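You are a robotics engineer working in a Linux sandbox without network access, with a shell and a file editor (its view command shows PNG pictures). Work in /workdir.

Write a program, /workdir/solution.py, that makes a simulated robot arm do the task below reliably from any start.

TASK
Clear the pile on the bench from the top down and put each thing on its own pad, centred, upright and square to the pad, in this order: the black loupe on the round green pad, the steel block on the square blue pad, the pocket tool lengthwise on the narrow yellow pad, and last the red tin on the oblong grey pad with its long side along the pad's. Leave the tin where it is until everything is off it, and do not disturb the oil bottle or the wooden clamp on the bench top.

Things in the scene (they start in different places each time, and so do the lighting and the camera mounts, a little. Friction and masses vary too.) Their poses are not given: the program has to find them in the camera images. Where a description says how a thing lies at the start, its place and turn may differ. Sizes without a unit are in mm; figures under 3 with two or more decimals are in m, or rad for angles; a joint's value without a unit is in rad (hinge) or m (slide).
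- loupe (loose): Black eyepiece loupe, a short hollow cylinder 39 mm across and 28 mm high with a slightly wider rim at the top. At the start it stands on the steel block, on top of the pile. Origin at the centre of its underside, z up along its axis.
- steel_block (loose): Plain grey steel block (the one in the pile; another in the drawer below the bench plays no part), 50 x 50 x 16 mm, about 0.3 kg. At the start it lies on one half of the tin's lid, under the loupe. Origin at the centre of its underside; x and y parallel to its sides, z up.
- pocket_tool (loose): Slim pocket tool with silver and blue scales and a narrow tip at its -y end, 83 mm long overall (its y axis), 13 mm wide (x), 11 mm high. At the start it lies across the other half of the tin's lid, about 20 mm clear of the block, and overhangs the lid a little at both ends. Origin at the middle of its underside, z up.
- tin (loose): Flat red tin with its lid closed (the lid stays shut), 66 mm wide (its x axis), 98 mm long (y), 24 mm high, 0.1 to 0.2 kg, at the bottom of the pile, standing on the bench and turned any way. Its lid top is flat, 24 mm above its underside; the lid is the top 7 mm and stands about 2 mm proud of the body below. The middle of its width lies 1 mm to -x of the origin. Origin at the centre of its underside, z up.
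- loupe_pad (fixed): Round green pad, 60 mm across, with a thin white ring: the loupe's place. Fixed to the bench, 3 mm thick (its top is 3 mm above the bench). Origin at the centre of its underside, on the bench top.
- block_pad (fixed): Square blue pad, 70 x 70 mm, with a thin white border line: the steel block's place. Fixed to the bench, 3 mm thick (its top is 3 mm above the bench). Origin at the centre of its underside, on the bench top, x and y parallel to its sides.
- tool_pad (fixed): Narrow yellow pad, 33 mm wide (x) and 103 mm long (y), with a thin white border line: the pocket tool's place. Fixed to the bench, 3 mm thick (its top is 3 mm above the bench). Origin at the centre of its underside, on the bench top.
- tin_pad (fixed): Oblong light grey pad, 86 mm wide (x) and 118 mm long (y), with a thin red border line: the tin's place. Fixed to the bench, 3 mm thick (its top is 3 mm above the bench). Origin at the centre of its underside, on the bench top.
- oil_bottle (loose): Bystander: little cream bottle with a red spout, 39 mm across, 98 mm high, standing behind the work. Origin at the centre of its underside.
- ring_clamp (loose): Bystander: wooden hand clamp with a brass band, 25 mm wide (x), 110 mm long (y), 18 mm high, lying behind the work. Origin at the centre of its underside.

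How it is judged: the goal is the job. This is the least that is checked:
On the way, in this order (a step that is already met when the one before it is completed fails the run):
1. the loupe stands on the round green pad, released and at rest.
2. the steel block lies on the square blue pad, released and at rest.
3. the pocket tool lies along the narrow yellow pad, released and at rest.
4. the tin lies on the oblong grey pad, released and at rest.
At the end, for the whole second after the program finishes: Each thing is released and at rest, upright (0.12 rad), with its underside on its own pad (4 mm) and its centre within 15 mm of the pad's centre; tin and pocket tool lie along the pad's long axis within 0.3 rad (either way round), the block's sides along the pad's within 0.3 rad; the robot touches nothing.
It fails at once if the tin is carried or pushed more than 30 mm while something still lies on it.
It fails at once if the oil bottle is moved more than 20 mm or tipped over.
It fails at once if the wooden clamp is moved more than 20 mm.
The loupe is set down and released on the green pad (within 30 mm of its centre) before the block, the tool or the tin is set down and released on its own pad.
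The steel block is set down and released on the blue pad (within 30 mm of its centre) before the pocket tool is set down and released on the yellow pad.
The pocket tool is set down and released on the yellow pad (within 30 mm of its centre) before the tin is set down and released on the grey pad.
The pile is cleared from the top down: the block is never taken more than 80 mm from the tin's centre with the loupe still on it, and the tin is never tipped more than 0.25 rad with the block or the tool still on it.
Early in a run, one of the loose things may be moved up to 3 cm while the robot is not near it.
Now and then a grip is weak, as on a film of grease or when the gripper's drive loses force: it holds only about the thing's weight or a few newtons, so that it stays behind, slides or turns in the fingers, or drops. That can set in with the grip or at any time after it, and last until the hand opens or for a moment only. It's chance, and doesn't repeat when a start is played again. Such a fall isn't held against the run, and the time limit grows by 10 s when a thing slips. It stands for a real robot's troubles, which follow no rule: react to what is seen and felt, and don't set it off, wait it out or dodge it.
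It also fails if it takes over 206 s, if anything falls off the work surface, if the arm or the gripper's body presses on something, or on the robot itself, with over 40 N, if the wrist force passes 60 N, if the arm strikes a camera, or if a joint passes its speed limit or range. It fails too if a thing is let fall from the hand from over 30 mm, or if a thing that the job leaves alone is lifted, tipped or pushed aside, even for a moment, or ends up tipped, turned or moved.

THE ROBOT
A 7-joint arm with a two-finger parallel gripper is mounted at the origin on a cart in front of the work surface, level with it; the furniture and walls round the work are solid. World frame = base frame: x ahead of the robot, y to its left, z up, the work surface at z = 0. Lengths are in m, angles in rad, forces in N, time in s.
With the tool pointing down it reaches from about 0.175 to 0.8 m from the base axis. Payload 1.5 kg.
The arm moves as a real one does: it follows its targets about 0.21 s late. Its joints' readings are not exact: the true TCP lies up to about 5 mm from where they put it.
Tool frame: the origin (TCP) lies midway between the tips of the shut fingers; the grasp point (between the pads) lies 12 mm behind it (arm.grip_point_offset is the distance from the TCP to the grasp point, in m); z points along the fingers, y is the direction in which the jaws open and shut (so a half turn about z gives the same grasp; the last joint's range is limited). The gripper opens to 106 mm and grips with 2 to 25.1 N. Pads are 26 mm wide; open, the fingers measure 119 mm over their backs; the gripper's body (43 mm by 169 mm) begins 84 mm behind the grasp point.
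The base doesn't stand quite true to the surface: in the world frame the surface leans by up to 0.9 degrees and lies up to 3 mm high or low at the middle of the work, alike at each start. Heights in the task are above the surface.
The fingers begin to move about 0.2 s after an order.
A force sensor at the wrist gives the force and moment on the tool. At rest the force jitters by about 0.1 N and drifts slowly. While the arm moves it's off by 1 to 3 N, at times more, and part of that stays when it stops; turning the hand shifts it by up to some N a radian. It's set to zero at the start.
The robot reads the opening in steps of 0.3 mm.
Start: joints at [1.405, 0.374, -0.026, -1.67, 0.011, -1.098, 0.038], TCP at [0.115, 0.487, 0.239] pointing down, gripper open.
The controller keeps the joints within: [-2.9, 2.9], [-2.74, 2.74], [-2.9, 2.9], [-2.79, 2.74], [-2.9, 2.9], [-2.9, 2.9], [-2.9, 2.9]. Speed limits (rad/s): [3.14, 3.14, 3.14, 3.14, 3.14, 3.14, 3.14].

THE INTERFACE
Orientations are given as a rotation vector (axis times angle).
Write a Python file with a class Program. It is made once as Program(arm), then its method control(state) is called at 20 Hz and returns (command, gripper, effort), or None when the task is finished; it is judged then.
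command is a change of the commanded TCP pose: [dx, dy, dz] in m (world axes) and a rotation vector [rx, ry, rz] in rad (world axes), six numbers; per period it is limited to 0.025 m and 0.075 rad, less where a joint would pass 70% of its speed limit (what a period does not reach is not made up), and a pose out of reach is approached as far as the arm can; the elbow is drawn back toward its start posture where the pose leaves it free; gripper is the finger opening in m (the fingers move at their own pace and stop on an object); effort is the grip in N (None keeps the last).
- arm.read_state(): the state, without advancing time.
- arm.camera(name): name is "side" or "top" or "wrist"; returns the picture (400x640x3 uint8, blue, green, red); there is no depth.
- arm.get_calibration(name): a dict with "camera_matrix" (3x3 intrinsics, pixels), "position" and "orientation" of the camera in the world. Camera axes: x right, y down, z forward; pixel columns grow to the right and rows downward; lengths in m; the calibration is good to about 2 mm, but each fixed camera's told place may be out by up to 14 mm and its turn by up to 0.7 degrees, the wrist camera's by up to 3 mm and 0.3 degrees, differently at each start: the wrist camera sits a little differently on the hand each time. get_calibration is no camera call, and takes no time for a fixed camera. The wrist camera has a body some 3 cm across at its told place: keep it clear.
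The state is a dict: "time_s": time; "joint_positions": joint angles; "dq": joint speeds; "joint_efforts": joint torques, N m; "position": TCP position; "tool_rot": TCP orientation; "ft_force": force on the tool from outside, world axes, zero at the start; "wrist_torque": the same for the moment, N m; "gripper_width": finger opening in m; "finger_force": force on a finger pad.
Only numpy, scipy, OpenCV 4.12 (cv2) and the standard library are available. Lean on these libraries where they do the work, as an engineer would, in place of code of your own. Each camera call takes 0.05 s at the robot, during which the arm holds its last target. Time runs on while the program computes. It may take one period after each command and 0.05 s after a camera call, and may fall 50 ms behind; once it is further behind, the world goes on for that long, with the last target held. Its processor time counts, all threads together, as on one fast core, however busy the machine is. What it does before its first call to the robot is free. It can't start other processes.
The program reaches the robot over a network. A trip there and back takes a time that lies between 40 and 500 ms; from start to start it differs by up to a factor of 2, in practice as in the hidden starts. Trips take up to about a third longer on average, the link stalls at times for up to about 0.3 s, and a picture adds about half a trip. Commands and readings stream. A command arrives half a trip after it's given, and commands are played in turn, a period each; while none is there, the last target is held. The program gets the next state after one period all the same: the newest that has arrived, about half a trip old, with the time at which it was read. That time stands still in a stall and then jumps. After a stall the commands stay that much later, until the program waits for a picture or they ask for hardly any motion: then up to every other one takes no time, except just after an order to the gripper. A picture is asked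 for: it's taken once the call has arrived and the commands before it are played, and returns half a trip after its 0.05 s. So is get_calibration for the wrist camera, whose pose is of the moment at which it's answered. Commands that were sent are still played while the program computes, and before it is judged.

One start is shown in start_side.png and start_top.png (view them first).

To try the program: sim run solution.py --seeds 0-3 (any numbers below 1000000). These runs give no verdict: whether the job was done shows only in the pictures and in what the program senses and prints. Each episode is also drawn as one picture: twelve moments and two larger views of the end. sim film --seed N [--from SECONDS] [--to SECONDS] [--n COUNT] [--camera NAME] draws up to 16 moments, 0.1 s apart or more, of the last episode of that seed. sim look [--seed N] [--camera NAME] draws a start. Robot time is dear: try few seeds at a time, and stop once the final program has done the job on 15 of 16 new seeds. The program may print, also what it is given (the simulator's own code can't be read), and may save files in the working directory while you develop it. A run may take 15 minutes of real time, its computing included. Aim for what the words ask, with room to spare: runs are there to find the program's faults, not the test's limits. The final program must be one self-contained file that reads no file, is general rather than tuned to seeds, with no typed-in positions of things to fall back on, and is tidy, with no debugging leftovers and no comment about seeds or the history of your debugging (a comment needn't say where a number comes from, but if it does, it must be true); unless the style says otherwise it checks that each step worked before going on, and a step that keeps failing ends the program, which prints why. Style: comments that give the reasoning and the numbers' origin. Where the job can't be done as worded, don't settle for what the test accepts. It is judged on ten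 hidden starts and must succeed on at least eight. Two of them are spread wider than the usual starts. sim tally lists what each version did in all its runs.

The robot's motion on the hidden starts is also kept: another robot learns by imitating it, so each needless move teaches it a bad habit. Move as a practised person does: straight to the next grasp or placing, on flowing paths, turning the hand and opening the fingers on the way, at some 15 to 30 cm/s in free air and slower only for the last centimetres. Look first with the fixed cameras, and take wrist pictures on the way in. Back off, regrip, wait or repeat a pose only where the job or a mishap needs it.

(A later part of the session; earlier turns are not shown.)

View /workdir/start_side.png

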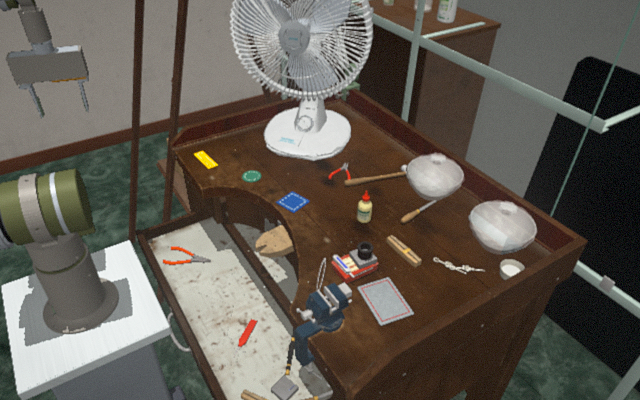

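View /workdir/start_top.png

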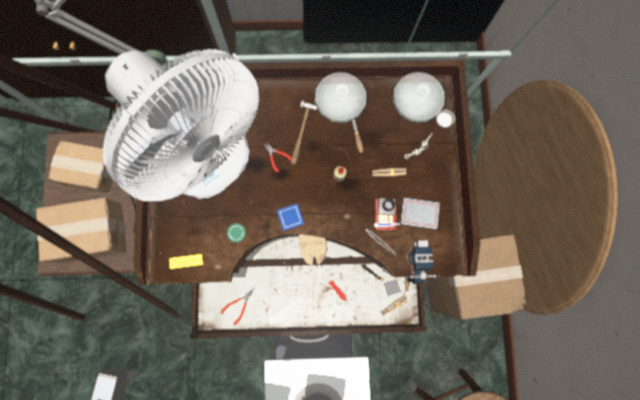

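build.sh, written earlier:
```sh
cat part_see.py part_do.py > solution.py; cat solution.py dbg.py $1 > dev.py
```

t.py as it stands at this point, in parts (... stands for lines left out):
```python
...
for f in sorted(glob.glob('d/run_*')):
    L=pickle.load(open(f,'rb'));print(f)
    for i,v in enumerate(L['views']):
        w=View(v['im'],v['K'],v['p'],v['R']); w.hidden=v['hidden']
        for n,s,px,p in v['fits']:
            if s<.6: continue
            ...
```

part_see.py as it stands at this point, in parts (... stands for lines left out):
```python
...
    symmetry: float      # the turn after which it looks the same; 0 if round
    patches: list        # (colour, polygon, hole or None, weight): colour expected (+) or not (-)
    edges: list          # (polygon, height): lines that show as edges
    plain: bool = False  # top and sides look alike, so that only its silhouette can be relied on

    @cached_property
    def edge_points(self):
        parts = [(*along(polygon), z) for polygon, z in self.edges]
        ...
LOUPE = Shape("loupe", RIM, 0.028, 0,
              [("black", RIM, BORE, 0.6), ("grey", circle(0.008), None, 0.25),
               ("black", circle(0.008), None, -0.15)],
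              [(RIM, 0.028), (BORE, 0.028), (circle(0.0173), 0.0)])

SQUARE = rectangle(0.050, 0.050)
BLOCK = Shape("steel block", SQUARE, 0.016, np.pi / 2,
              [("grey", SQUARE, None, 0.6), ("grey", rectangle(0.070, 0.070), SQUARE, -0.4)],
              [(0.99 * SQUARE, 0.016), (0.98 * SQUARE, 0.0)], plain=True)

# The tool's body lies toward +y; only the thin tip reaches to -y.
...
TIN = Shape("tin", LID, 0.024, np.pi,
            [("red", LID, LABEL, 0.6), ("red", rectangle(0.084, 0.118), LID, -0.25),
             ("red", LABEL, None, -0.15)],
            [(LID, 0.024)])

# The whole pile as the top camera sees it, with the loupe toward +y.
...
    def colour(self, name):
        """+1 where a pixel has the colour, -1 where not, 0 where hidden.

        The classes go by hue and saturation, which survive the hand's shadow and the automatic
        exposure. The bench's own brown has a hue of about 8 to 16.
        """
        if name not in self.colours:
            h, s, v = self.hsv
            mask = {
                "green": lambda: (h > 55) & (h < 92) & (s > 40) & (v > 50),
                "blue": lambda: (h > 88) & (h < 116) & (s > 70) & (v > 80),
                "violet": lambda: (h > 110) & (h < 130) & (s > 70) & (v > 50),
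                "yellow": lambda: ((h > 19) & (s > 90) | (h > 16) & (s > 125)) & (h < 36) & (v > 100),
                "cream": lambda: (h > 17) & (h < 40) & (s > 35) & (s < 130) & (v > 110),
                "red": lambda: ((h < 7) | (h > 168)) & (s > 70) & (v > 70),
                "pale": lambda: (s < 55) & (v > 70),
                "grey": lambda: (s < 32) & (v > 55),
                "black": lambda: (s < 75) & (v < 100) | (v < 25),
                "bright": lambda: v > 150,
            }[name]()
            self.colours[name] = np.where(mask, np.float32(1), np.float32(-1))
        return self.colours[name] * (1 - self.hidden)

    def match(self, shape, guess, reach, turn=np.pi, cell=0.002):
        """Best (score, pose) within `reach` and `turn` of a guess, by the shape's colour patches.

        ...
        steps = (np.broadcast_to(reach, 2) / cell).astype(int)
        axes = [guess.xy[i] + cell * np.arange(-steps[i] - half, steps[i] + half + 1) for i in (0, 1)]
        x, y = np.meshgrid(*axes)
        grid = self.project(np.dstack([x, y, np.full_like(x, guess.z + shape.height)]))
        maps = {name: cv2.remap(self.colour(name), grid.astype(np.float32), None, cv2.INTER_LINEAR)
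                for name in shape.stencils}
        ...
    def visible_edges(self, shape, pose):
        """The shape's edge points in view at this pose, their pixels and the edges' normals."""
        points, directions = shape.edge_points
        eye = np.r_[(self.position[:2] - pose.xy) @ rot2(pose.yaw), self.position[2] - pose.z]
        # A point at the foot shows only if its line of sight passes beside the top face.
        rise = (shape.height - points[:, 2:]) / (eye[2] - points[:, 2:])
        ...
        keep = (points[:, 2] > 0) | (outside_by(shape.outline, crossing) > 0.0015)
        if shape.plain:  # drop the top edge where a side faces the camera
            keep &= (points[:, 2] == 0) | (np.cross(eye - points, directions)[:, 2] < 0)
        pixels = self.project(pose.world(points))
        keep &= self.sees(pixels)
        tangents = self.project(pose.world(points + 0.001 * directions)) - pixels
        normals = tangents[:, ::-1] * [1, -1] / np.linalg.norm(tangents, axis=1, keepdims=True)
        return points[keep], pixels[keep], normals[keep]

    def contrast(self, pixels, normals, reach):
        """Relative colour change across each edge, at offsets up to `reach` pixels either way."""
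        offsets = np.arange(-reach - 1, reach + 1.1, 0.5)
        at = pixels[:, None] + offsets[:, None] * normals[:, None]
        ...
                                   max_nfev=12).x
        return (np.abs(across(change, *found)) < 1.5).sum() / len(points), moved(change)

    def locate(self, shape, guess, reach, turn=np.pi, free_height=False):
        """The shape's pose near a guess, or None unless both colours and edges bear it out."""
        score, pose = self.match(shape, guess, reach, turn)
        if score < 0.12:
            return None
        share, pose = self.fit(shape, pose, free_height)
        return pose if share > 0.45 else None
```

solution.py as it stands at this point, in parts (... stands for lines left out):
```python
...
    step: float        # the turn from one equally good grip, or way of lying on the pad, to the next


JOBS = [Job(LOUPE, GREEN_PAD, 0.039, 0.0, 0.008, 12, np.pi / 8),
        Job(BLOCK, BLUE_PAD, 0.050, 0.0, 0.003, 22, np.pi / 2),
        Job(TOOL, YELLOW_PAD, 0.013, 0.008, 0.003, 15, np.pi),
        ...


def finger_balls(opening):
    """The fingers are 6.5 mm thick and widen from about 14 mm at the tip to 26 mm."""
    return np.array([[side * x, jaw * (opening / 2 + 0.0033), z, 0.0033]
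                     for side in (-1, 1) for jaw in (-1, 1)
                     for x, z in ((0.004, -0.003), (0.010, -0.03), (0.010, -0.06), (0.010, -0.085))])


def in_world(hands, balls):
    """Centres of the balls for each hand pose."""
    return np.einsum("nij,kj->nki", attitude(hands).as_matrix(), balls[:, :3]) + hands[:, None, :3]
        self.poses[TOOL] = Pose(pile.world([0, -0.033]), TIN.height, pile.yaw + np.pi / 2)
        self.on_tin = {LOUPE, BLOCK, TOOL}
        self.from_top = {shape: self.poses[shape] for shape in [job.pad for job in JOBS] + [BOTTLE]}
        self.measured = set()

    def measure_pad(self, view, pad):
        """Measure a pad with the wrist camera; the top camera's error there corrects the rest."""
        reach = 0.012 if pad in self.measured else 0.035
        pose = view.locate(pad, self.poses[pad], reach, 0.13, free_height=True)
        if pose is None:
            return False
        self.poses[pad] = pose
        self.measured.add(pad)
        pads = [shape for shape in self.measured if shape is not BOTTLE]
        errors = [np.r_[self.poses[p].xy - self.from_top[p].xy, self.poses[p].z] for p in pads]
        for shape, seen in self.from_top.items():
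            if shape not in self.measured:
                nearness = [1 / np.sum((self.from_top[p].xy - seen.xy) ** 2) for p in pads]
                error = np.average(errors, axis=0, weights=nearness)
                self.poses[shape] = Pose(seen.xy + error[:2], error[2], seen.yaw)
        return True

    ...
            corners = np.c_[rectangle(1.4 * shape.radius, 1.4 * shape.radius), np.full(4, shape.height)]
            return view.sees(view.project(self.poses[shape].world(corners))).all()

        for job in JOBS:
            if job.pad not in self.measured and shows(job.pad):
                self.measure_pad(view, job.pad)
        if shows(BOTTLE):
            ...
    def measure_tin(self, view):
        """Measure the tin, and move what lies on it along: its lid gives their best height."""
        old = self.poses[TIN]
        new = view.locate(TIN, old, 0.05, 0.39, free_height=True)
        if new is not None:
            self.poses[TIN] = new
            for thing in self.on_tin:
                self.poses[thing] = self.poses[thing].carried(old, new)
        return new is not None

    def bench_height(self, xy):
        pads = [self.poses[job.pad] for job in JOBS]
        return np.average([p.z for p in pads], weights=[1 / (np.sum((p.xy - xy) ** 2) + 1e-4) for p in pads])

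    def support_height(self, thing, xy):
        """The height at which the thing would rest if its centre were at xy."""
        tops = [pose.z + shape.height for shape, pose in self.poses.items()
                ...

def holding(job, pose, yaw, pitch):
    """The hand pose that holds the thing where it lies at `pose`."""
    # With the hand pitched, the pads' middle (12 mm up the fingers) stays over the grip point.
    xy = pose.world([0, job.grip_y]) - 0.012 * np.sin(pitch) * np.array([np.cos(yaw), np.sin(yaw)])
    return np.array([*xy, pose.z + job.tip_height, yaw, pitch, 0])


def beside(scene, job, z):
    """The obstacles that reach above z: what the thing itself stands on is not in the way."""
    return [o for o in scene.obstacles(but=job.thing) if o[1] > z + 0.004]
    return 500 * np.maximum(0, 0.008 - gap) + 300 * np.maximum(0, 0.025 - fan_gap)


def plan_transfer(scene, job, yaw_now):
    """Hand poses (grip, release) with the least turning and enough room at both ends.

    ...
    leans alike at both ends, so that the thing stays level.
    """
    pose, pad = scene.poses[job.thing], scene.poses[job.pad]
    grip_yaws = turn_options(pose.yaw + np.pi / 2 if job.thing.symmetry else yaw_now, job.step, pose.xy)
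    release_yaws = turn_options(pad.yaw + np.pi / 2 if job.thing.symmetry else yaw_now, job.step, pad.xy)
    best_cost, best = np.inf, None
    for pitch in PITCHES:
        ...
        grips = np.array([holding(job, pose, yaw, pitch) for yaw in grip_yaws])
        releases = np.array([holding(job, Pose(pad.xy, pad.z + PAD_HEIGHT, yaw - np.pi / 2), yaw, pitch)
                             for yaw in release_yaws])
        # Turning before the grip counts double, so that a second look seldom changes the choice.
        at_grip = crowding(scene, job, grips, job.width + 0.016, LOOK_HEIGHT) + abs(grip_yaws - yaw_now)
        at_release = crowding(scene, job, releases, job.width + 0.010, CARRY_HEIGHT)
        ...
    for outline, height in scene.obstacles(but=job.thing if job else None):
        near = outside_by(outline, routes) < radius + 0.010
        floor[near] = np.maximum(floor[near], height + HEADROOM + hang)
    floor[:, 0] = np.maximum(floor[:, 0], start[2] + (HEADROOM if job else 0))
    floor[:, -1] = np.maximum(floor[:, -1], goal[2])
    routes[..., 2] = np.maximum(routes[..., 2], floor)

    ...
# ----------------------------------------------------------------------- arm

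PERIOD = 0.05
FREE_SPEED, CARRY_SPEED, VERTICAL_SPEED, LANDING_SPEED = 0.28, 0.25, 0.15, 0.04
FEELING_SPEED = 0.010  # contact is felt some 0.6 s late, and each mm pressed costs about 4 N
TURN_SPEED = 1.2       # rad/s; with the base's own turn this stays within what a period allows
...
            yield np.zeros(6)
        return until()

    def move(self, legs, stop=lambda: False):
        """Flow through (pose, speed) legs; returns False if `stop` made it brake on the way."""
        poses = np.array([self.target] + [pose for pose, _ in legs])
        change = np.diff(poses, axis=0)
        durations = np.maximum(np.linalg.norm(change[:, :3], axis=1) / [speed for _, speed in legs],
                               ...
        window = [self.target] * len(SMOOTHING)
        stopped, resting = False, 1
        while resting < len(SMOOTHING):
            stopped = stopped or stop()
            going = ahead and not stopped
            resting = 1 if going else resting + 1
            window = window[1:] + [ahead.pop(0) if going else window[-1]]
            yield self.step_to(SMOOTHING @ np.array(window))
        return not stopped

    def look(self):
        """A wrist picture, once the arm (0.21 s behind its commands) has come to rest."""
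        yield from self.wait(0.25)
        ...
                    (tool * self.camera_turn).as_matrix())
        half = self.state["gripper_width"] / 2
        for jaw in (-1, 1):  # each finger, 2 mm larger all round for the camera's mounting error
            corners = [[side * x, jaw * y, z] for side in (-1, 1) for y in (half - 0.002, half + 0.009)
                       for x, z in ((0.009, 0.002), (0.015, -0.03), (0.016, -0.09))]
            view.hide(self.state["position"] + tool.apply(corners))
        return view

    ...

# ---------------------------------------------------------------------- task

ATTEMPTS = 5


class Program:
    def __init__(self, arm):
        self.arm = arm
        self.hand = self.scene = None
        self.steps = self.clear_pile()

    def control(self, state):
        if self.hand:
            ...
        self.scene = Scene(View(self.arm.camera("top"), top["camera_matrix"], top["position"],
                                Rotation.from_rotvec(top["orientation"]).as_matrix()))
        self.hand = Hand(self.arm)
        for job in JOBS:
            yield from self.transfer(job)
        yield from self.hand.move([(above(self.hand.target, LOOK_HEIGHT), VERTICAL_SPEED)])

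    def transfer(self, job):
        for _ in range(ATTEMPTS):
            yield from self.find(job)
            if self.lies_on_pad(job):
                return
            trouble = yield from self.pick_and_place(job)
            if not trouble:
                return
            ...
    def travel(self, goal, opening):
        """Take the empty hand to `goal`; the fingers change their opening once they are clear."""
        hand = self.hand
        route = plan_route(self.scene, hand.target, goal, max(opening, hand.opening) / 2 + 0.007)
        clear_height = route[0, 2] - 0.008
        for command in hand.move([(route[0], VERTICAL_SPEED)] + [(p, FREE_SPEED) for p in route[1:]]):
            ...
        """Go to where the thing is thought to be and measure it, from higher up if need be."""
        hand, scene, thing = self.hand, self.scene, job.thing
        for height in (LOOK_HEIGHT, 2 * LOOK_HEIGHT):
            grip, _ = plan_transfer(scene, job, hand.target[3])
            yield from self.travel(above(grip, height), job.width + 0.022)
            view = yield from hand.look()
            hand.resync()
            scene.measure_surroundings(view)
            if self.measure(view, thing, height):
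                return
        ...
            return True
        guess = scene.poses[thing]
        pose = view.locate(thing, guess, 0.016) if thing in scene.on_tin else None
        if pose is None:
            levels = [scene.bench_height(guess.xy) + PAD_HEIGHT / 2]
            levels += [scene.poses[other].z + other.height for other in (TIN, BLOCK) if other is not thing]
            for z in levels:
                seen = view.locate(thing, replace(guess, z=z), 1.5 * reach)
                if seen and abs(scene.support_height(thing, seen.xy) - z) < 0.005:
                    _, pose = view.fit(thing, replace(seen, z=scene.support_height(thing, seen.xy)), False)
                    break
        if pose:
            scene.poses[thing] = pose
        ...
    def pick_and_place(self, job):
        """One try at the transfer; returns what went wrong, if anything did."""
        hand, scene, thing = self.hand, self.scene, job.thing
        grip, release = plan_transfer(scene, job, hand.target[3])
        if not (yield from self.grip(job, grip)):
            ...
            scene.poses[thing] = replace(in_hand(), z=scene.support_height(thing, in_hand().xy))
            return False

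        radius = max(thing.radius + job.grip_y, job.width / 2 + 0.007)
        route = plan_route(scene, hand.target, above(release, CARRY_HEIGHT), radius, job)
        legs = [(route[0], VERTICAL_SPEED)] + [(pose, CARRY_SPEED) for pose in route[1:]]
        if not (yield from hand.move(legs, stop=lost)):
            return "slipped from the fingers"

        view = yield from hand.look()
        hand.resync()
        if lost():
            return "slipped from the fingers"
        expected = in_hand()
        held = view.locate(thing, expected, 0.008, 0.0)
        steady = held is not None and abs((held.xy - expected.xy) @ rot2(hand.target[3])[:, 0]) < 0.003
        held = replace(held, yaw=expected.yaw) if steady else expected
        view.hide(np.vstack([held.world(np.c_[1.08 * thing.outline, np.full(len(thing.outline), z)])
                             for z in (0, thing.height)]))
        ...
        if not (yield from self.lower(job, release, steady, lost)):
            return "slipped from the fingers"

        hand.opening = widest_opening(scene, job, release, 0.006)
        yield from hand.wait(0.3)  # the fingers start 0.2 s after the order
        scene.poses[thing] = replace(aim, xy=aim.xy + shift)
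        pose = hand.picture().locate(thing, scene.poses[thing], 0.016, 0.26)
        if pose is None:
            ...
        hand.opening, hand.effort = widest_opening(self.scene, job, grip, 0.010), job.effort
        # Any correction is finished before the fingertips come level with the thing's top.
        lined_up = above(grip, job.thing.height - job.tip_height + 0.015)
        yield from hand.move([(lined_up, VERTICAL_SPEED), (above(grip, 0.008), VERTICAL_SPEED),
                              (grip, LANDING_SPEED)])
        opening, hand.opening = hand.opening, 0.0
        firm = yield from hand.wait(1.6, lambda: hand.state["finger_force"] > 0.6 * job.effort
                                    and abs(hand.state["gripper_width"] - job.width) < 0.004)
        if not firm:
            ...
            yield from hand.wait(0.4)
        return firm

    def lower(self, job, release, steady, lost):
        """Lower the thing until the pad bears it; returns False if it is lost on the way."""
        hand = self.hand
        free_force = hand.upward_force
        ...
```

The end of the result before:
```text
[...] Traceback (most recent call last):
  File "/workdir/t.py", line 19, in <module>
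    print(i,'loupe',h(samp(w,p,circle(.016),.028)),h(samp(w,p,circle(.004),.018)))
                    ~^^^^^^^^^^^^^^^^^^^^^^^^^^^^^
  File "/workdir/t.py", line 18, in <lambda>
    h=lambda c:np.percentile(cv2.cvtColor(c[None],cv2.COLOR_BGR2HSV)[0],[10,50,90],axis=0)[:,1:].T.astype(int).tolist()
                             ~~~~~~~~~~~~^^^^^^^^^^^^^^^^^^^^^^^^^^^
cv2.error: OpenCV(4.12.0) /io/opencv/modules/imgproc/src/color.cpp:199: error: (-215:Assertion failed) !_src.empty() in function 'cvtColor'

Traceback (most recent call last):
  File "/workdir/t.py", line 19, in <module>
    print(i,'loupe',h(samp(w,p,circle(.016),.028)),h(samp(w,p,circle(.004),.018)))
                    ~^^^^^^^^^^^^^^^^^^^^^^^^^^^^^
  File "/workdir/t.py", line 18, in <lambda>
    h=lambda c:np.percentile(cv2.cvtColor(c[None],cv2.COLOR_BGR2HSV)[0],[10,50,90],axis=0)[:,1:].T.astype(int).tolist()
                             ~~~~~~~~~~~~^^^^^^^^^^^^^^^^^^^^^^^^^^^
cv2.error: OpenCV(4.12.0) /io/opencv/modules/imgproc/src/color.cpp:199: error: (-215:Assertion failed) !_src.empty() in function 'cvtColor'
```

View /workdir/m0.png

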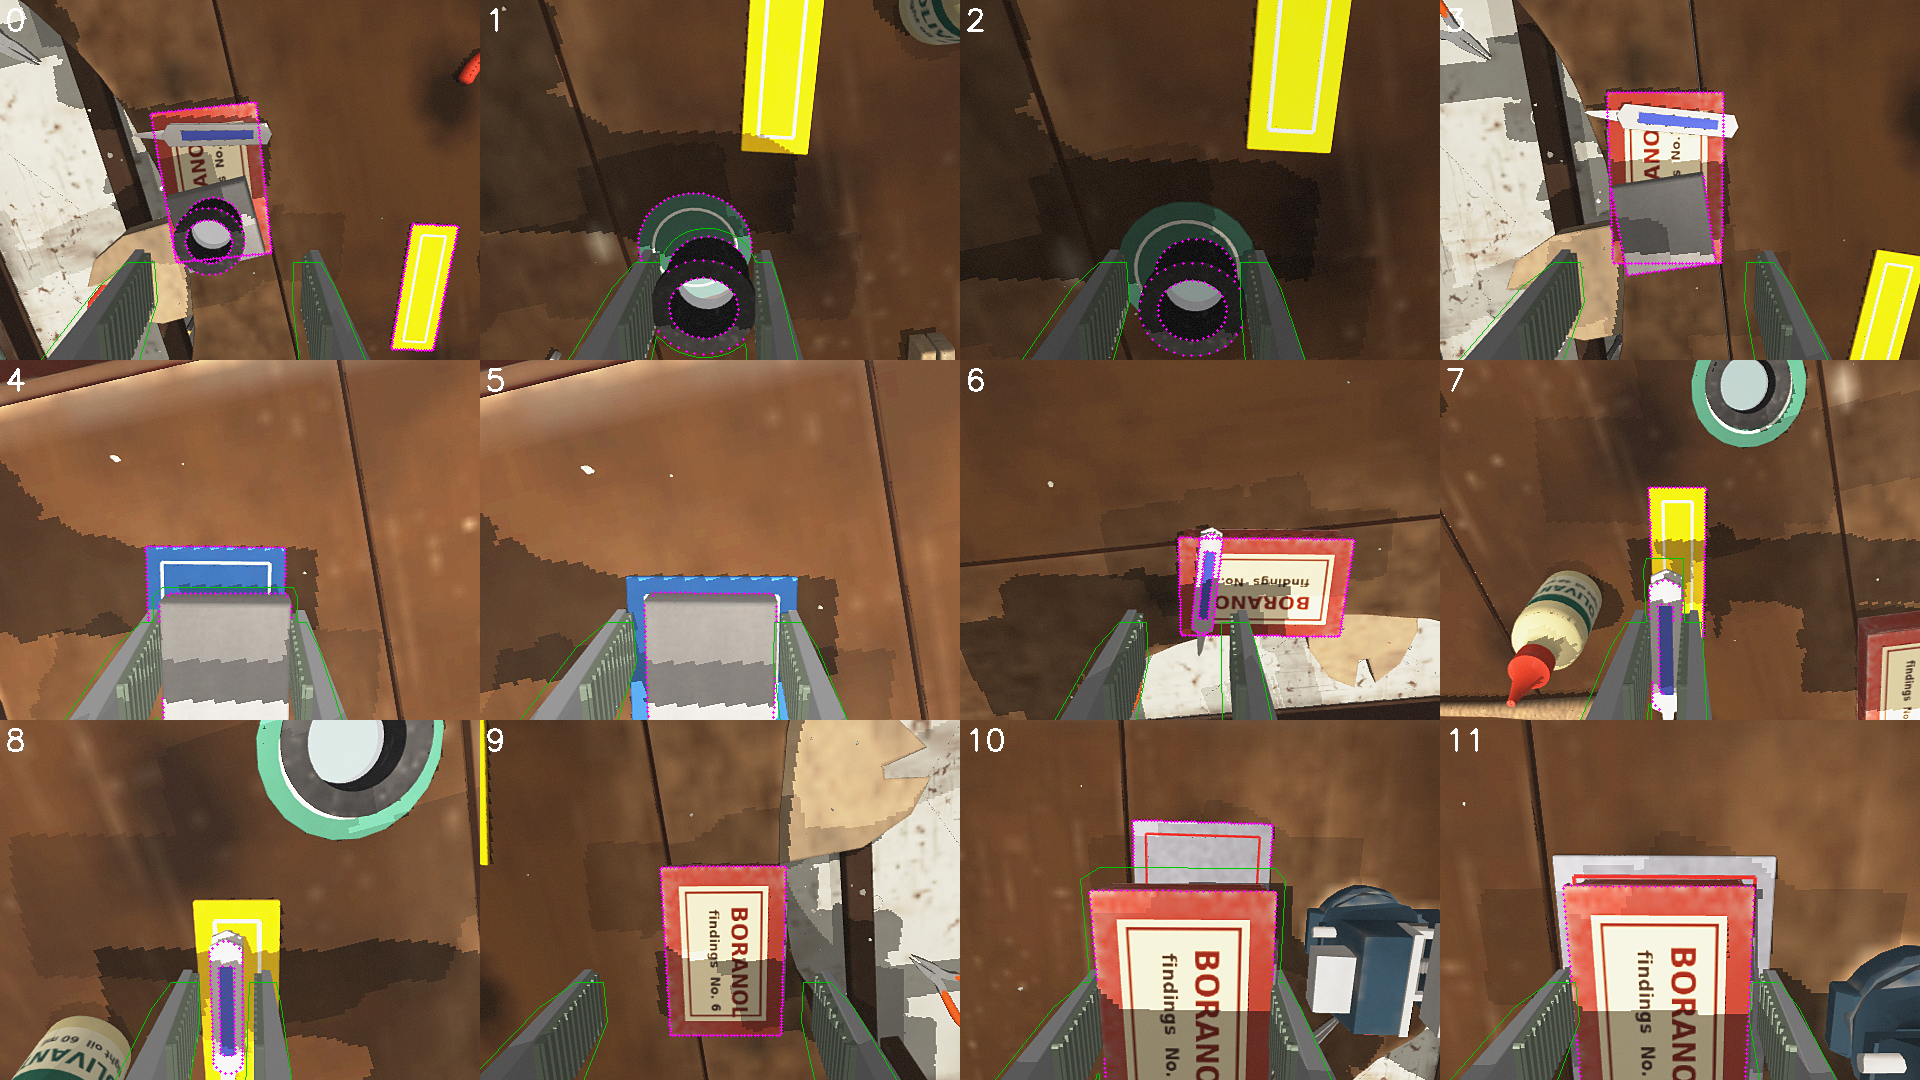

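```bash
cd /workdir; sed -i "s/w.hidden=v\['hidden'\]/pass/" t.py; python3 t.py | grep -v release
```

View /workdir/m0.png

```text
d/run_1799220820.324_3185.pkl
0 loupe [[5, 11, 14], [43, 46, 70]] [[3, 4, 5], [196, 197, 198]]
1 loupe [[5, 9, 14], [52, 55, 60]] [[3, 16, 20], [194, 206, 224]]
3 block [[5, 8, 11], [92, 94, 96]]
5 block [[7, 7, 12], [104, 105, 107]]
7 tool [116.  136.  217.5] [[0, 1, 10], [154, 234, 247]]
9 tool [116.5 143.  147. ] [[1, 8, 10], [150, 153, 246]]
9 tool [117. 143. 147.] [[1, 8, 10], [149, 152, 246]]
10 tool [117. 141. 157.] [[8, 9, 15], [133, 161, 163]]
11 tool [117.  140.5 205. ] [[6, 8, 10], [207, 210, 215]]
d/run_1799221243.951_3312.pkl
0 loupe [[15, 18, 20], [89, 96, 104]] [[3, 5, 7], [234, 236, 238]]
1 loupe [[14, 17, 21], [44, 71, 77]] [[7, 23, 25], [186, 192, 216]]
3 block [[8, 9, 10], [232, 235, 239]]
4 block [[9, 10, 11], [229, 231, 236]]
4 block [[9, 10, 11], [229, 231, 236]]
5 block [[14, 16, 17], [110, 204, 212]]
7 tool [116. 136. 243.] [[2, 4, 16], [152, 245, 247]]
8 tool [117.  139.5 125. ] [[8, 16, 33], [91, 129, 234]]
9 tool [117.  138.5 125. ] [[9, 15, 18], [127, 130, 233]]
d/run_1799221375.734_3346.pkl
0 loupe [[16, 20, 23], [72, 82, 87]] [[5, 6, 8], [216, 218, 219]]
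3 loupe [[15, 20, 23], [79, 87, 94]] [[20, 21, 22], [216, 218, 219]]
3 loupe [[15, 20, 23], [79, 87, 94]] [[20, 21, 22], [216, 218, 219]]
4 block [[17, 18, 19], [195, 203, 206]]
5 block [[11, 13, 17], [216, 221, 223]]
6 block [[9, 10, 11], [231, 235, 237]]
7 tool [116. 140. 239.] [[2, 3, 6], [243, 246, 246]]
8 tool [116.  139.  240.5] [[2, 3, 6], [245, 246, 247]]
8 tool [116. 140. 240.] [[1, 4, 5], [244, 246, 247]]
8 tool [116. 140. 240.] [[1, 4, 5], [244, 246, 247]]
9 tool [116. 138. 241.] [[4, 9, 30], [109, 214, 245]]
10 tool [ 26.5   3.5 246.5] [[2, 128, 227], [240, 246, 249]]
d/run_1799221375.768_3344.pkl
0 loupe [[33, 38, 42], [85, 90, 98]] [[14, 16, 19], [215, 224, 225]]
1 loupe [[19, 25, 32], [52, 54, 59]] [[19, 40, 45], [179, 235, 240]]
2 loupe [[19, 24, 30], [58, 61, 65]] [[16, 19, 21], [203, 231, 233]]
3 block [[11, 29, 38], [159, 179, 245]]
4 block [[6, 28, 30], [170, 175, 246]]
5 block [[3, 27, 29], [179, 186, 247]]
6 tool [119.  101.5 209.5] [[0, 25, 27], [223, 227, 247]]
7 tool [118.  125.5 168. ] [[4, 31, 38], [117, 186, 247]]
d/run_1799221492.158_3390.pkl
0 loupe [[14, 24, 27], [36, 68, 76]] [[0, 1, 3], [187, 188, 190]]
1 loupe [[10, 22, 27], [35, 40, 70]] [[3, 14, 37], [154, 198, 221]]
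2 loupe [[9, 22, 27], [29, 32, 58]] [[4, 21, 23], [127, 146, 148]]
3 block [[19, 22, 25], [82, 120, 179]]
4 block [[10, 21, 23], [134, 188, 241]]
5 block [[8, 21, 23], [137, 190, 243]]
6 tool [117. 140. 111.] [[10, 19, 24], [117, 119, 241]]
7 tool [117.  136.5 130. ] [[1, 22, 36], [98, 139, 247]]
8 tool [117. 137. 152.] [[0, 21, 22], [160, 164, 247]]
```

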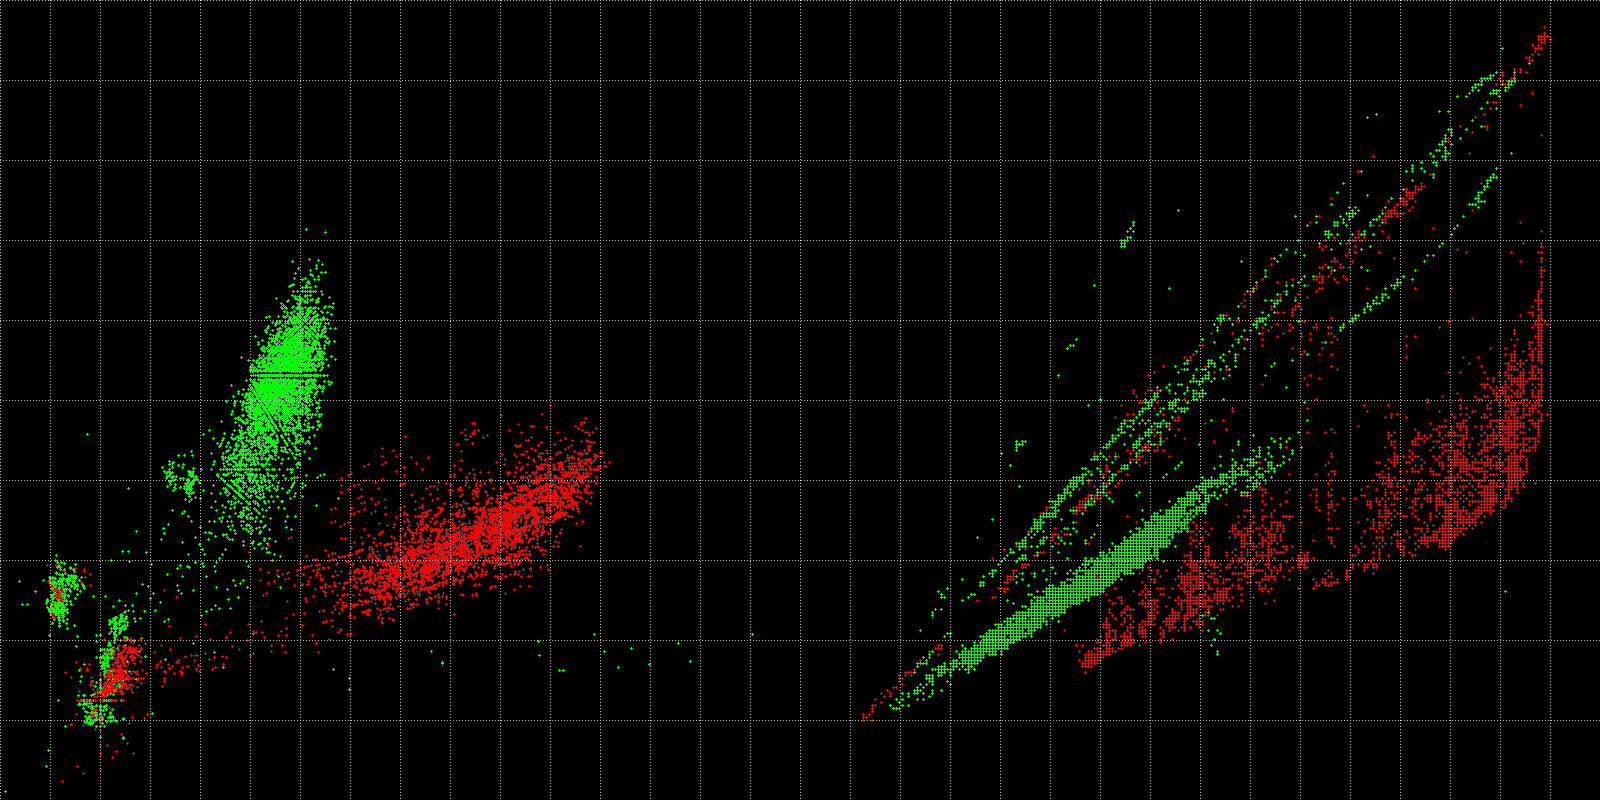

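```bash
cd /workdir; python3 - <<'E'
def rep(a,b):
    global s
    assert a in s,a
    s=s.replace(a,b)
def between(a,b,new):
    global s
    i=s.index(a); j=s.index(b,i) if b else len(s); s=s[:i]+new+s[j:]
s=open('part_see.py').read()
rep('''    plain: bool = False  # top and sides look alike, so that only its silhouette can be relied on
''','''    plain: bool = False  # top and sides look alike, so that only its silhouette can be relied on
    depth: float = 0.0   # how far below the top its colours seem to lie when seen at a slant
''')
rep("(circle(0.0173), 0.0)])","(circle(0.0173), 0.0)], depth=0.009)")
rep("plain=True)",'''plain=True, depth=0.006)
# On the grey pad the block can't be told by its colour, but still as a square with nothing in it.
BLOCK_OUTLINE = replace(BLOCK, depth=0.002, patches=[
    ("edge", rectangle(0.053, 0.053), rectangle(0.047, 0.047), 0.6),
    ("edge", rectangle(0.042, 0.042), None, -0.4)])''')
rep("            [(LID, 0.024)])","            [(LID, 0.024), (LID, 0.017), (rectangle(0.060, 0.094), 0.0)], depth=0.003)")
rep("guess.z + shape.height)]))","guess.z + shape.height - shape.depth)]))")
between('''        The classes go by hue''','''            self.colours[name] = np.where''','''        The classes go by hue and saturation, which survive the hand's shadow and the automatic
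        exposure. The limits leave room round the values seen in wrist and top pictures; the
        bench's own brown has a hue of about 8 to 16.
        """
        if name not in self.colours:
            h, s, v = self.hsv
            mask = {
                "green": lambda: (h > 50) & (h < 92) & (s > 40) & (v > 25),
                "blue": lambda: (h > 88) & (h < 116) & (s > 70) & (v > 45),
                "violet": lambda: (h > 110) & (h < 132) & (s > 55) & (v > 40),
                "yellow": lambda: ((h > 19) & (s > 90) | (h > 16) & (s > 125)) & (h < 36) & (v > 70),
                "cream": lambda: (h > 17) & (h < 40) & (s > 35) & (s < 130) & (v > 110),
                "red": self.redness,
                "pale": lambda: (s < 55) & (v > 50),
                "grey": lambda: (s < 46) & (v > 55),
                "black": lambda: (s < 70) & (v < 118) | (v < 22),
                "bright": lambda: v > 150,
                "edge": lambda: cv2.dilate(cv2.Canny(self.smooth, 25, 50), np.ones((5, 5))) > 0,
            }[name]()
''')
rep('''    def match(self''','''    def redness(self):
        """In glare the tin has the bench's hue, but its red-to-green ratio still stands out."""
        blue, green, red = cv2.split(cv2.log(self.smooth.astype(np.float32) + 1))
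        return (red - green > 0.25 + 0.75 * np.maximum(green - blue, 0)) & (self.hsv[2] > 60)

    def match(self''')
between("        eye = np.r_[","        tangents =",'''        pixels = self.project(pose.world(points))
        # Edges below the top face show only where they make the silhouette.
        hull = cv2.convexHull(pixels.astype(np.float32))
        keep = np.array([cv2.pointPolygonTest(hull, pixel, True) < 0.5 for pixel in pixels.tolist()])
        if not shape.plain:
            keep |= points[:, 2] > shape.height - 0.001
        keep &= self.sees(pixels)
''')
between("    def locate(",None,'''    def locate(self, shape, guess, reach, turn=np.pi, free_height=False):
        """The shape's pose near a guess, or None unless both colours and edges bear it out."""
        score, start = self.match(shape, guess, reach, turn)
        if score < 0.1:
            return None
        # Seen from close by, the colours can be some mm off; a good guess is then the better start.
        starts = [start, guess] if np.linalg.norm(start.xy - guess.xy) < 0.012 else [start]
        share, pose = max((self.fit(shape, s, free_height) for s in starts), key=lambda fit: fit[0])
        return pose if share > 0.45 else None
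''')
open('part_see.py','w').write(s)

s=open('part_do.py').read()
rep("0.039, 0.0, 0.008, 12","0.038, 0.0, 0.012, 12")
between('''    """The fingers are 6.5''','''def in_world''','''    """The fingers are 6.5 mm thick and 26 mm wide."""
    return np.array([[x, jaw * (opening / 2 + 0.0033), z, 0.0033]
                     for x in (-0.010, 0.010) for jaw in (-1, 1) for z in (-0.003, -0.03, -0.06, -0.085)])


''')
between("            corners = [[side * x","            view.hide(self.state",'''            corners = list(product((-0.015, 0.015), jaw * (half + np.array([-0.002, 0.009])), (0.002, -0.09)))
''')
rep("        self.measured = set()\n","        self.measured = set()\n        self.levels = {}  # for each thing measured standing on the bench: where, and the bench's height there\n")
between("        self.poses[pad] = pose\n","        for shape, seen in",'''        # A half-hidden pad can give its height some mm out, so the other measurements count too.
        self.levels[pad] = pose
        _, self.poses[pad] = view.fit(pad, replace(pose, z=self.bench_height(pose.xy)), False)
        self.measured.add(pad)
        pads = [shape for shape in self.measured if shape is not BOTTLE]
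        errors = [self.poses[p].xy - self.from_top[p].xy for p in pads]
''')
rep("Pose(seen.xy + error[:2], error[2], seen.yaw)","Pose(seen.xy + error, self.bench_height(seen.xy), seen.yaw)")
rep("old, 0.05, 0.39","old, 0.06, 0.39")
rep("            self.poses[TIN] = new\n","            self.poses[TIN] = new\n            self.levels.setdefault(TIN, new)\n")
between("        pads = [self.poses[job.pad] for job in JOBS]","    def support_height",'''        """The bench leans a little, so near measurements count for more than far ones."""
        levels = self.levels.values()
        weights = [1 / (np.sum((level.xy - xy) ** 2) + 0.3 ** 2) for level in levels]
        return np.average([level.z for level in levels], weights=weights) if levels else 0.0

''')
between("    # With the hand pitched","def beside",'''    # With the hand pitched, the grip stays over the same point, and the lower corner of the
    # fingertips (13 mm off their middle) stays above what the thing lies on.
    xy = pose.world([0, job.grip_y]) - 0.004 * np.sin(pitch) * np.array([np.cos(yaw), np.sin(yaw)])
    height = max(job.tip_height, 0.002 + 0.013 * abs(np.sin(pitch)))
    return np.array([*xy, pose.z + height, yaw, pitch, 0])


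''')
rep("def plan_transfer(scene, job, yaw_now):","""def turning(start, goal):
    \"\"\"A cost for turning the hand between poses: small while the trip hides it (4 rad a metre).\"\"\"
    turn = abs(goal[..., 3] - start[..., 3])
    trip = np.linalg.norm(goal[..., :2] - start[..., :2], axis=-1)
    twist = goal[..., 3] - np.arctan2(goal[..., 1], goal[..., 0])
    return 0.3 * turn + np.maximum(0, turn - 4 * trip) + 0.1 * twist ** 2


def plan_transfer(scene, job, now):""")
s=s.replace("else yaw_now","else now[3]").replace("plan_transfer(scene, job, hand.target[3])","plan_transfer(scene, job, hand.target)")
between("        # Turning before the grip counts","        i, k =",'''        at_grip = crowding(scene, job, grips, job.width + 0.016, LOOK_HEIGHT) + turning(now, grips)
        at_release = crowding(scene, job, releases, job.width + 0.010, CARRY_HEIGHT)
        cost = at_grip[:, None] + turning(grips[:, None], releases) + at_release + 8 * abs(pitch)
''')
rep('''    floor[:, 0] = np.maximum(floor[:, 0], start[2] + (HEADROOM if job else 0))
''','''    # A load goes straight up past the depth of the grip: if it stays behind, it isn't dragged.
    floor[:, 0] = np.maximum(floor[:, 0], start[2] + (job.thing.height - hang + 0.012 if job else 0))
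''')
rep("FREE_SPEED, CARRY_SPEED, VERTICAL_SPEED, LANDING_SPEED = 0.28, 0.25, 0.15, 0.04","FREE_SPEED, CARRY_SPEED, VERTICAL_SPEED, LIFT_SPEED, LANDING_SPEED = 0.28, 0.25, 0.15, 0.10, 0.04")
rep('''    def move(self, legs, stop=lambda: False):
        """Flow through (pose, speed) legs; returns False if `stop` made it brake on the way."""
''','''    def move(self, legs, stop=lambda: False, brake=True):
        """Flow through (pose, speed) legs; returns False if `stop` ended it, smoothly or at once."""
''')
rep('''            stopped = stopped or stop()
''','''            stopped = stopped or stop()
            if stopped and not brake:
                break
''')
rep('''    def look(self):''','''    def recoil(self, z):
        """Get up to z at once: commands take so long to arrive that a soft start would press on."""
        while self.target[2] < z - 1e-6:
            yield self.step_to(above(self.target, min(0.012, z - self.target[2])))

    def look(self):''')
between("        for job in JOBS:\n            yield from self.transfer","        yield from self.hand.move([(above",'''        for n, job in enumerate(JOBS):
            yield from self.transfer(job)
            # A falling thing may have knocked one that was already in place.
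            for earlier in JOBS[:n]:
                if any(np.linalg.norm(xy - self.scene.poses[earlier.thing].xy)
                       < earlier.thing.radius + job.thing.radius + 0.01 for xy in self.falls):
                    yield from self.transfer(earlier)
            self.falls.clear()
''')
rep("        self.hand = self.scene = None\n","        self.hand = self.scene = None\n        self.falls = []  # where the thing now being moved has come down after a slip\n")
rep('''            yield from self.find(job)
            if self.lies_on_pad(job):''','''            yield from self.find(job)
            if trouble == SLIPPED:
                self.falls.append(self.scene.poses[job.thing].xy)
            if self.lies_on_pad(job):''')
rep('''    def transfer(self, job):
''','''    def transfer(self, job):
        trouble = None
''')
s=s.replace('return "slipped from the fingers"','return SLIPPED')
rep("ATTEMPTS = 5\n",'ATTEMPTS = 6\nSLIPPED = "slipped from the fingers"\n')
between("        if pose is None:\n            levels","        if pose:\n",'''        if pose is None:
            levels = [scene.bench_height(guess.xy) + PAD_HEIGHT / 2]
            levels += [scene.poses[other].z + other.height for other in (TIN, BLOCK) if other is not thing]
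            for shape, z in product([BLOCK, BLOCK_OUTLINE] if thing is BLOCK else [thing], levels):
                seen = view.locate(shape, replace(guess, z=z), 1.5 * reach)
                if seen and abs(scene.support_height(thing, seen.xy) - z) < 0.005:
                    _, pose = view.fit(thing, replace(seen, z=scene.support_height(thing, seen.xy)), False)
                    break
''')
between("        radius = max(thing.radius","        view = yield from hand.look()\n        hand.resync()\n        if lost",'''        def weak_at_once():
            """Further on, the pad is as good a place to make for as any."""
            return (hand.state["finger_force"] < 0.5 * job.effort
                    and np.linalg.norm(hand.target[:2] - grip[:2]) < 0.01)

        radius = max(thing.radius + job.grip_y, job.width / 2 + 0.007)
        route = plan_route(scene, hand.target, above(release, CARRY_HEIGHT), radius, job)
        legs = [(route[0], LIFT_SPEED)] + [(pose, CARRY_SPEED) for pose in route[1:]]
        if not (yield from hand.move(legs, stop=lambda: lost() or weak_at_once())):
            if lost() or not (yield from self.lower(job, grip, False, lost)):
                return SLIPPED
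            yield from self.let_go(job, grip)
            return "was held too weakly and has been put back"

''')
rep("[:, 0]) < 0.003","[:, 0]) < 0.004")
rep('''        held = replace(held, yaw''','''        if not steady:
            print(f"The {thing.name} has moved in the fingers; setting it down by feel.")
        held = replace(held, yaw''')
rep('''        hand.opening = widest_opening(scene, job, release, 0.006)
        yield from hand.wait(0.3)  # the fingers start 0.2 s after the order
''','''        yield from self.let_go(job, release)
''')
between("        yield from hand.move([(lined_up","        opening, hand.opening",'''        legs = [(lined_up, VERTICAL_SPEED), (above(grip, 0.008), VERTICAL_SPEED), (grip, LANDING_SPEED)]
        free_force = hand.upward_force

        def blocked():
            return hand.upward_force - free_force > 18

        def firm():
            return (hand.state["finger_force"] > 0.6 * job.effort
                    and abs(hand.state["gripper_width"] - job.width) < 0.004)

        yield from hand.move(legs, stop=blocked, brake=False)
''')
between("        firm = yield from","    def lower(",'''        yield from hand.wait(1.8, lambda: firm() or blocked())
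        if firm() and not blocked():
            return True
        hand.opening = opening
        yield from hand.recoil(hand.pose[2])
        yield from hand.wait(0.4)
        return False

    def let_go(self, job, hand_pose):
        self.hand.opening = widest_opening(self.scene, job, hand_pose, 0.006)
        yield from self.hand.wait(0.3)  # the fingers start 0.2 s after the order

''')
between('''        """Lower the thing until''',None,'''        """Lower the thing until it is borne; returns False if it is lost on the way."""
        hand = self.hand
        free_force = hand.upward_force

        def landed():
            """A light touch counts at the expected height. Higher up it may be the sensor's error
            in motion, or the low end of a tilted thing, which a firmer push sets level."""
            enough = 2.0 if hand.pose[2] < release[2] + 0.003 else 6.0
            return lost() or hand.upward_force - free_force > enough

        if steady:
            # The pad's height is known to about 2 mm, so aim that far below it.
            legs = [(above(release, 0.022), VERTICAL_SPEED), (above(release, 0.007), VERTICAL_SPEED),
                    (above(release, -0.002), LANDING_SPEED)]
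            yield from hand.move(legs, stop=landed, brake=False)
            yield from hand.wait(1.0, landed)
        else:
            # Having slid or turned in the fingers, it may hang lower by nearly its radius.
            height = min(hand.target[2] - release[2], job.thing.radius) - 0.005
            yield from hand.move([(above(release, height), VERTICAL_SPEED)], stop=landed, brake=False)
        while not landed() and hand.target[2] > release[2] - 0.010:
            yield hand.step_to(above(hand.target, -FEELING_SPEED * PERIOD))
        if not (yield from hand.wait(1.0, landed)):
            raise Failure(f"nothing is felt under the {job.thing.name} where it should land")
        if lost():  # the shut fingers are on their way down on to it
            yield from hand.recoil(release[2] + job.thing.height)
            return False
        # Take back what was commanded beyond the touch, or the hand would dive once it lets go.
        yield from hand.recoil(hand.pose[2] - 0.0005)
        return True
''')
open('part_do.py','w').write(s)
E
sh build.sh; python3 t_top.py | sed -n 2,3p
cat > t_fit.py <<'E'
from solution import *
import pickle,glob,sys
SH={s.name:s for s in (LOUPE,BLOCK,TOOL,TIN,GREEN_PAD,BLUE_PAD,YELLOW_PAD,GREY_PAD)}
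R={n:[] for n in SH}; rng=np.random.default_rng(0)
for f in sorted(glob.glob('d/run_*')):
    L=pickle.load(open(f,'rb'))
    for i,v in enumerate(L['views']):
        best={}
        for n,s,px,p in v['fits']:
            if n not in best or s>=best[n][0]: best[n]=(s,Pose(*p))
        for n,(s,p) in best.items():
            w=View(v['im'],v['K'],v['p'],v['R'])
            if 'pad' in n: w.hidden=v['hidden']
            else:
                st=v['state'];tool=Rotation.from_rotvec(st['tool_rot']);half=st['gripper_width']/2
                for jaw in (-1,1): w.hide(st['position']+tool.apply(list(product((-0.015, 0.015), jaw * (half + np.array([-0.002, 0.009])), (0.002, -0.09)))))
            sc,m=w.match(SH[n],replace(p,xy=p.xy+rng.uniform(-.01,.01,2)),.03,.26); sh,q=w.fit(SH[n],m,False)
            R[n].append((sc,sh,np.linalg.norm(m.xy-q.xy),np.linalg.norm(q.xy-p.xy)))
            if sc<.17 or sh<.6 or R[n][-1][3]>.002: print(f[-8:-4],i,n,np.round(R[n][-1],3),'was',round(s,2))
for n,r in R.items(): print(n,len(r),'min',np.min(r,0).round(3),'med',np.median(r,0).round(3),'max',np.max(r,0).round(3))
E
python3 t_fit.py
```

```text
min score [0.657 0.846 0.566 0.639 0.295 0.166] [ 71  61  33  78 117  54] [0.886 0.889 0.616 0.768 0.516 0.516]
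xy [0.438 0.462 0.447 0.447 0.453 0.73 ] [0.717 0.711 0.711 0.708 0.693 0.814] [-0.42  -0.414 -0.396 -0.387 -0.387 -0.117] [0.414 0.438 0.435 0.426 0.438 0.123] r [0.718 0.719 0.723 0.719 0.712 0.817]
3185 4 steel block [0.639 0.691 0.003 0.004] was 0.34
3185 5 steel block [0.727 0.573 0.005 0.005] was 0.68
3185 6 pocket tool [0.458 0.777 0.003 0.012] was 0.54
3185 8 pocket tool [0.47  0.511 0.006 0.007] was 0.53
3185 9 pocket tool [0.636 0.777 0.003 0.003] was 0.71
3312 2 loupe [0.955 0.494 0.001 0.001] was 0.46
3312 5 steel block [0.611 0.638 0.004 0.005] was 0.86
3312 11 tin [0.551 0.739 0.002 0.003] was 0.84
3312 12 tin [0.461 0.588 0.002 0.003] was 0.62
3346 2 loupe [0.903 0.635 0.001 0.013] was 0.36
3346 5 steel block [0.655 0.926 0.001 0.005] was 0.65
3346 7 pocket tool [0.667 0.893 0.003 0.003] was 0.92
3346 8 pocket tool [0.659 0.911 0.001 0.003] was 0.89
3346 9 pocket tool [0.362 0.487 0.002 0.001] was 0.88
3346 10 pocket tool [0.583 0.59  0.003 0.001] was 0.62
3346 12 tin [0.56  0.929 0.002 0.003] was 0.85
3346 13 tin [0.598 0.951 0.001 0.003] was 0.91
3344 8 pocket tool [0.7   0.568 0.006 0.009] was 0.56
3344 10 tin [0.563 0.95  0.001 0.003] was 0.88
3344 11 tin [0.581 0.86  0.001 0.003] was 0.75
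3390 7 pocket tool [0.377 0.8   0.003 0.004] was 0.89
loupe 16 min [0.644 0.494 0.    0.   ] med [0.899 0.94  0.001 0.   ] max [0.978 1.    0.003 0.013]
steel block 16 min [0.611 0.573 0.    0.   ] med [0.727 0.899 0.002 0.   ] max [0.86  0.98  0.005 0.005]
pocket tool 19 min [0.362 0.487 0.    0.   ] med [0.584 0.777 0.003 0.   ] max [0.72  0.912 0.006 0.012]
tin 29 min [0.231 0.588 0.    0.   ] med [0.554 0.863 0.001 0.   ] max [0.782 0.987 0.006 0.003]
green pad 6 min [0.268 0.968 0.001 0.   ] med [0.441 0.989 0.001 0.   ] max [0.757 1.    0.002 0.   ]
blue pad 5 min [0.303 0.954 0.    0.   ] med [0.346 0.986 0.001 0.   ] max [0.368 1.    0.002 0.   ]
yellow pad 7 min [0.337 0.981 0.    0.   ] med [0.389 0.989 0.001 0.   ] max [0.816 1.    0.006 0.   ]
grey pad 6 min [0.197 1.    0.001 0.   ] med [0.233 1.    0.005 0.   ] max [0.87  1.    0.008 0.   ]
```

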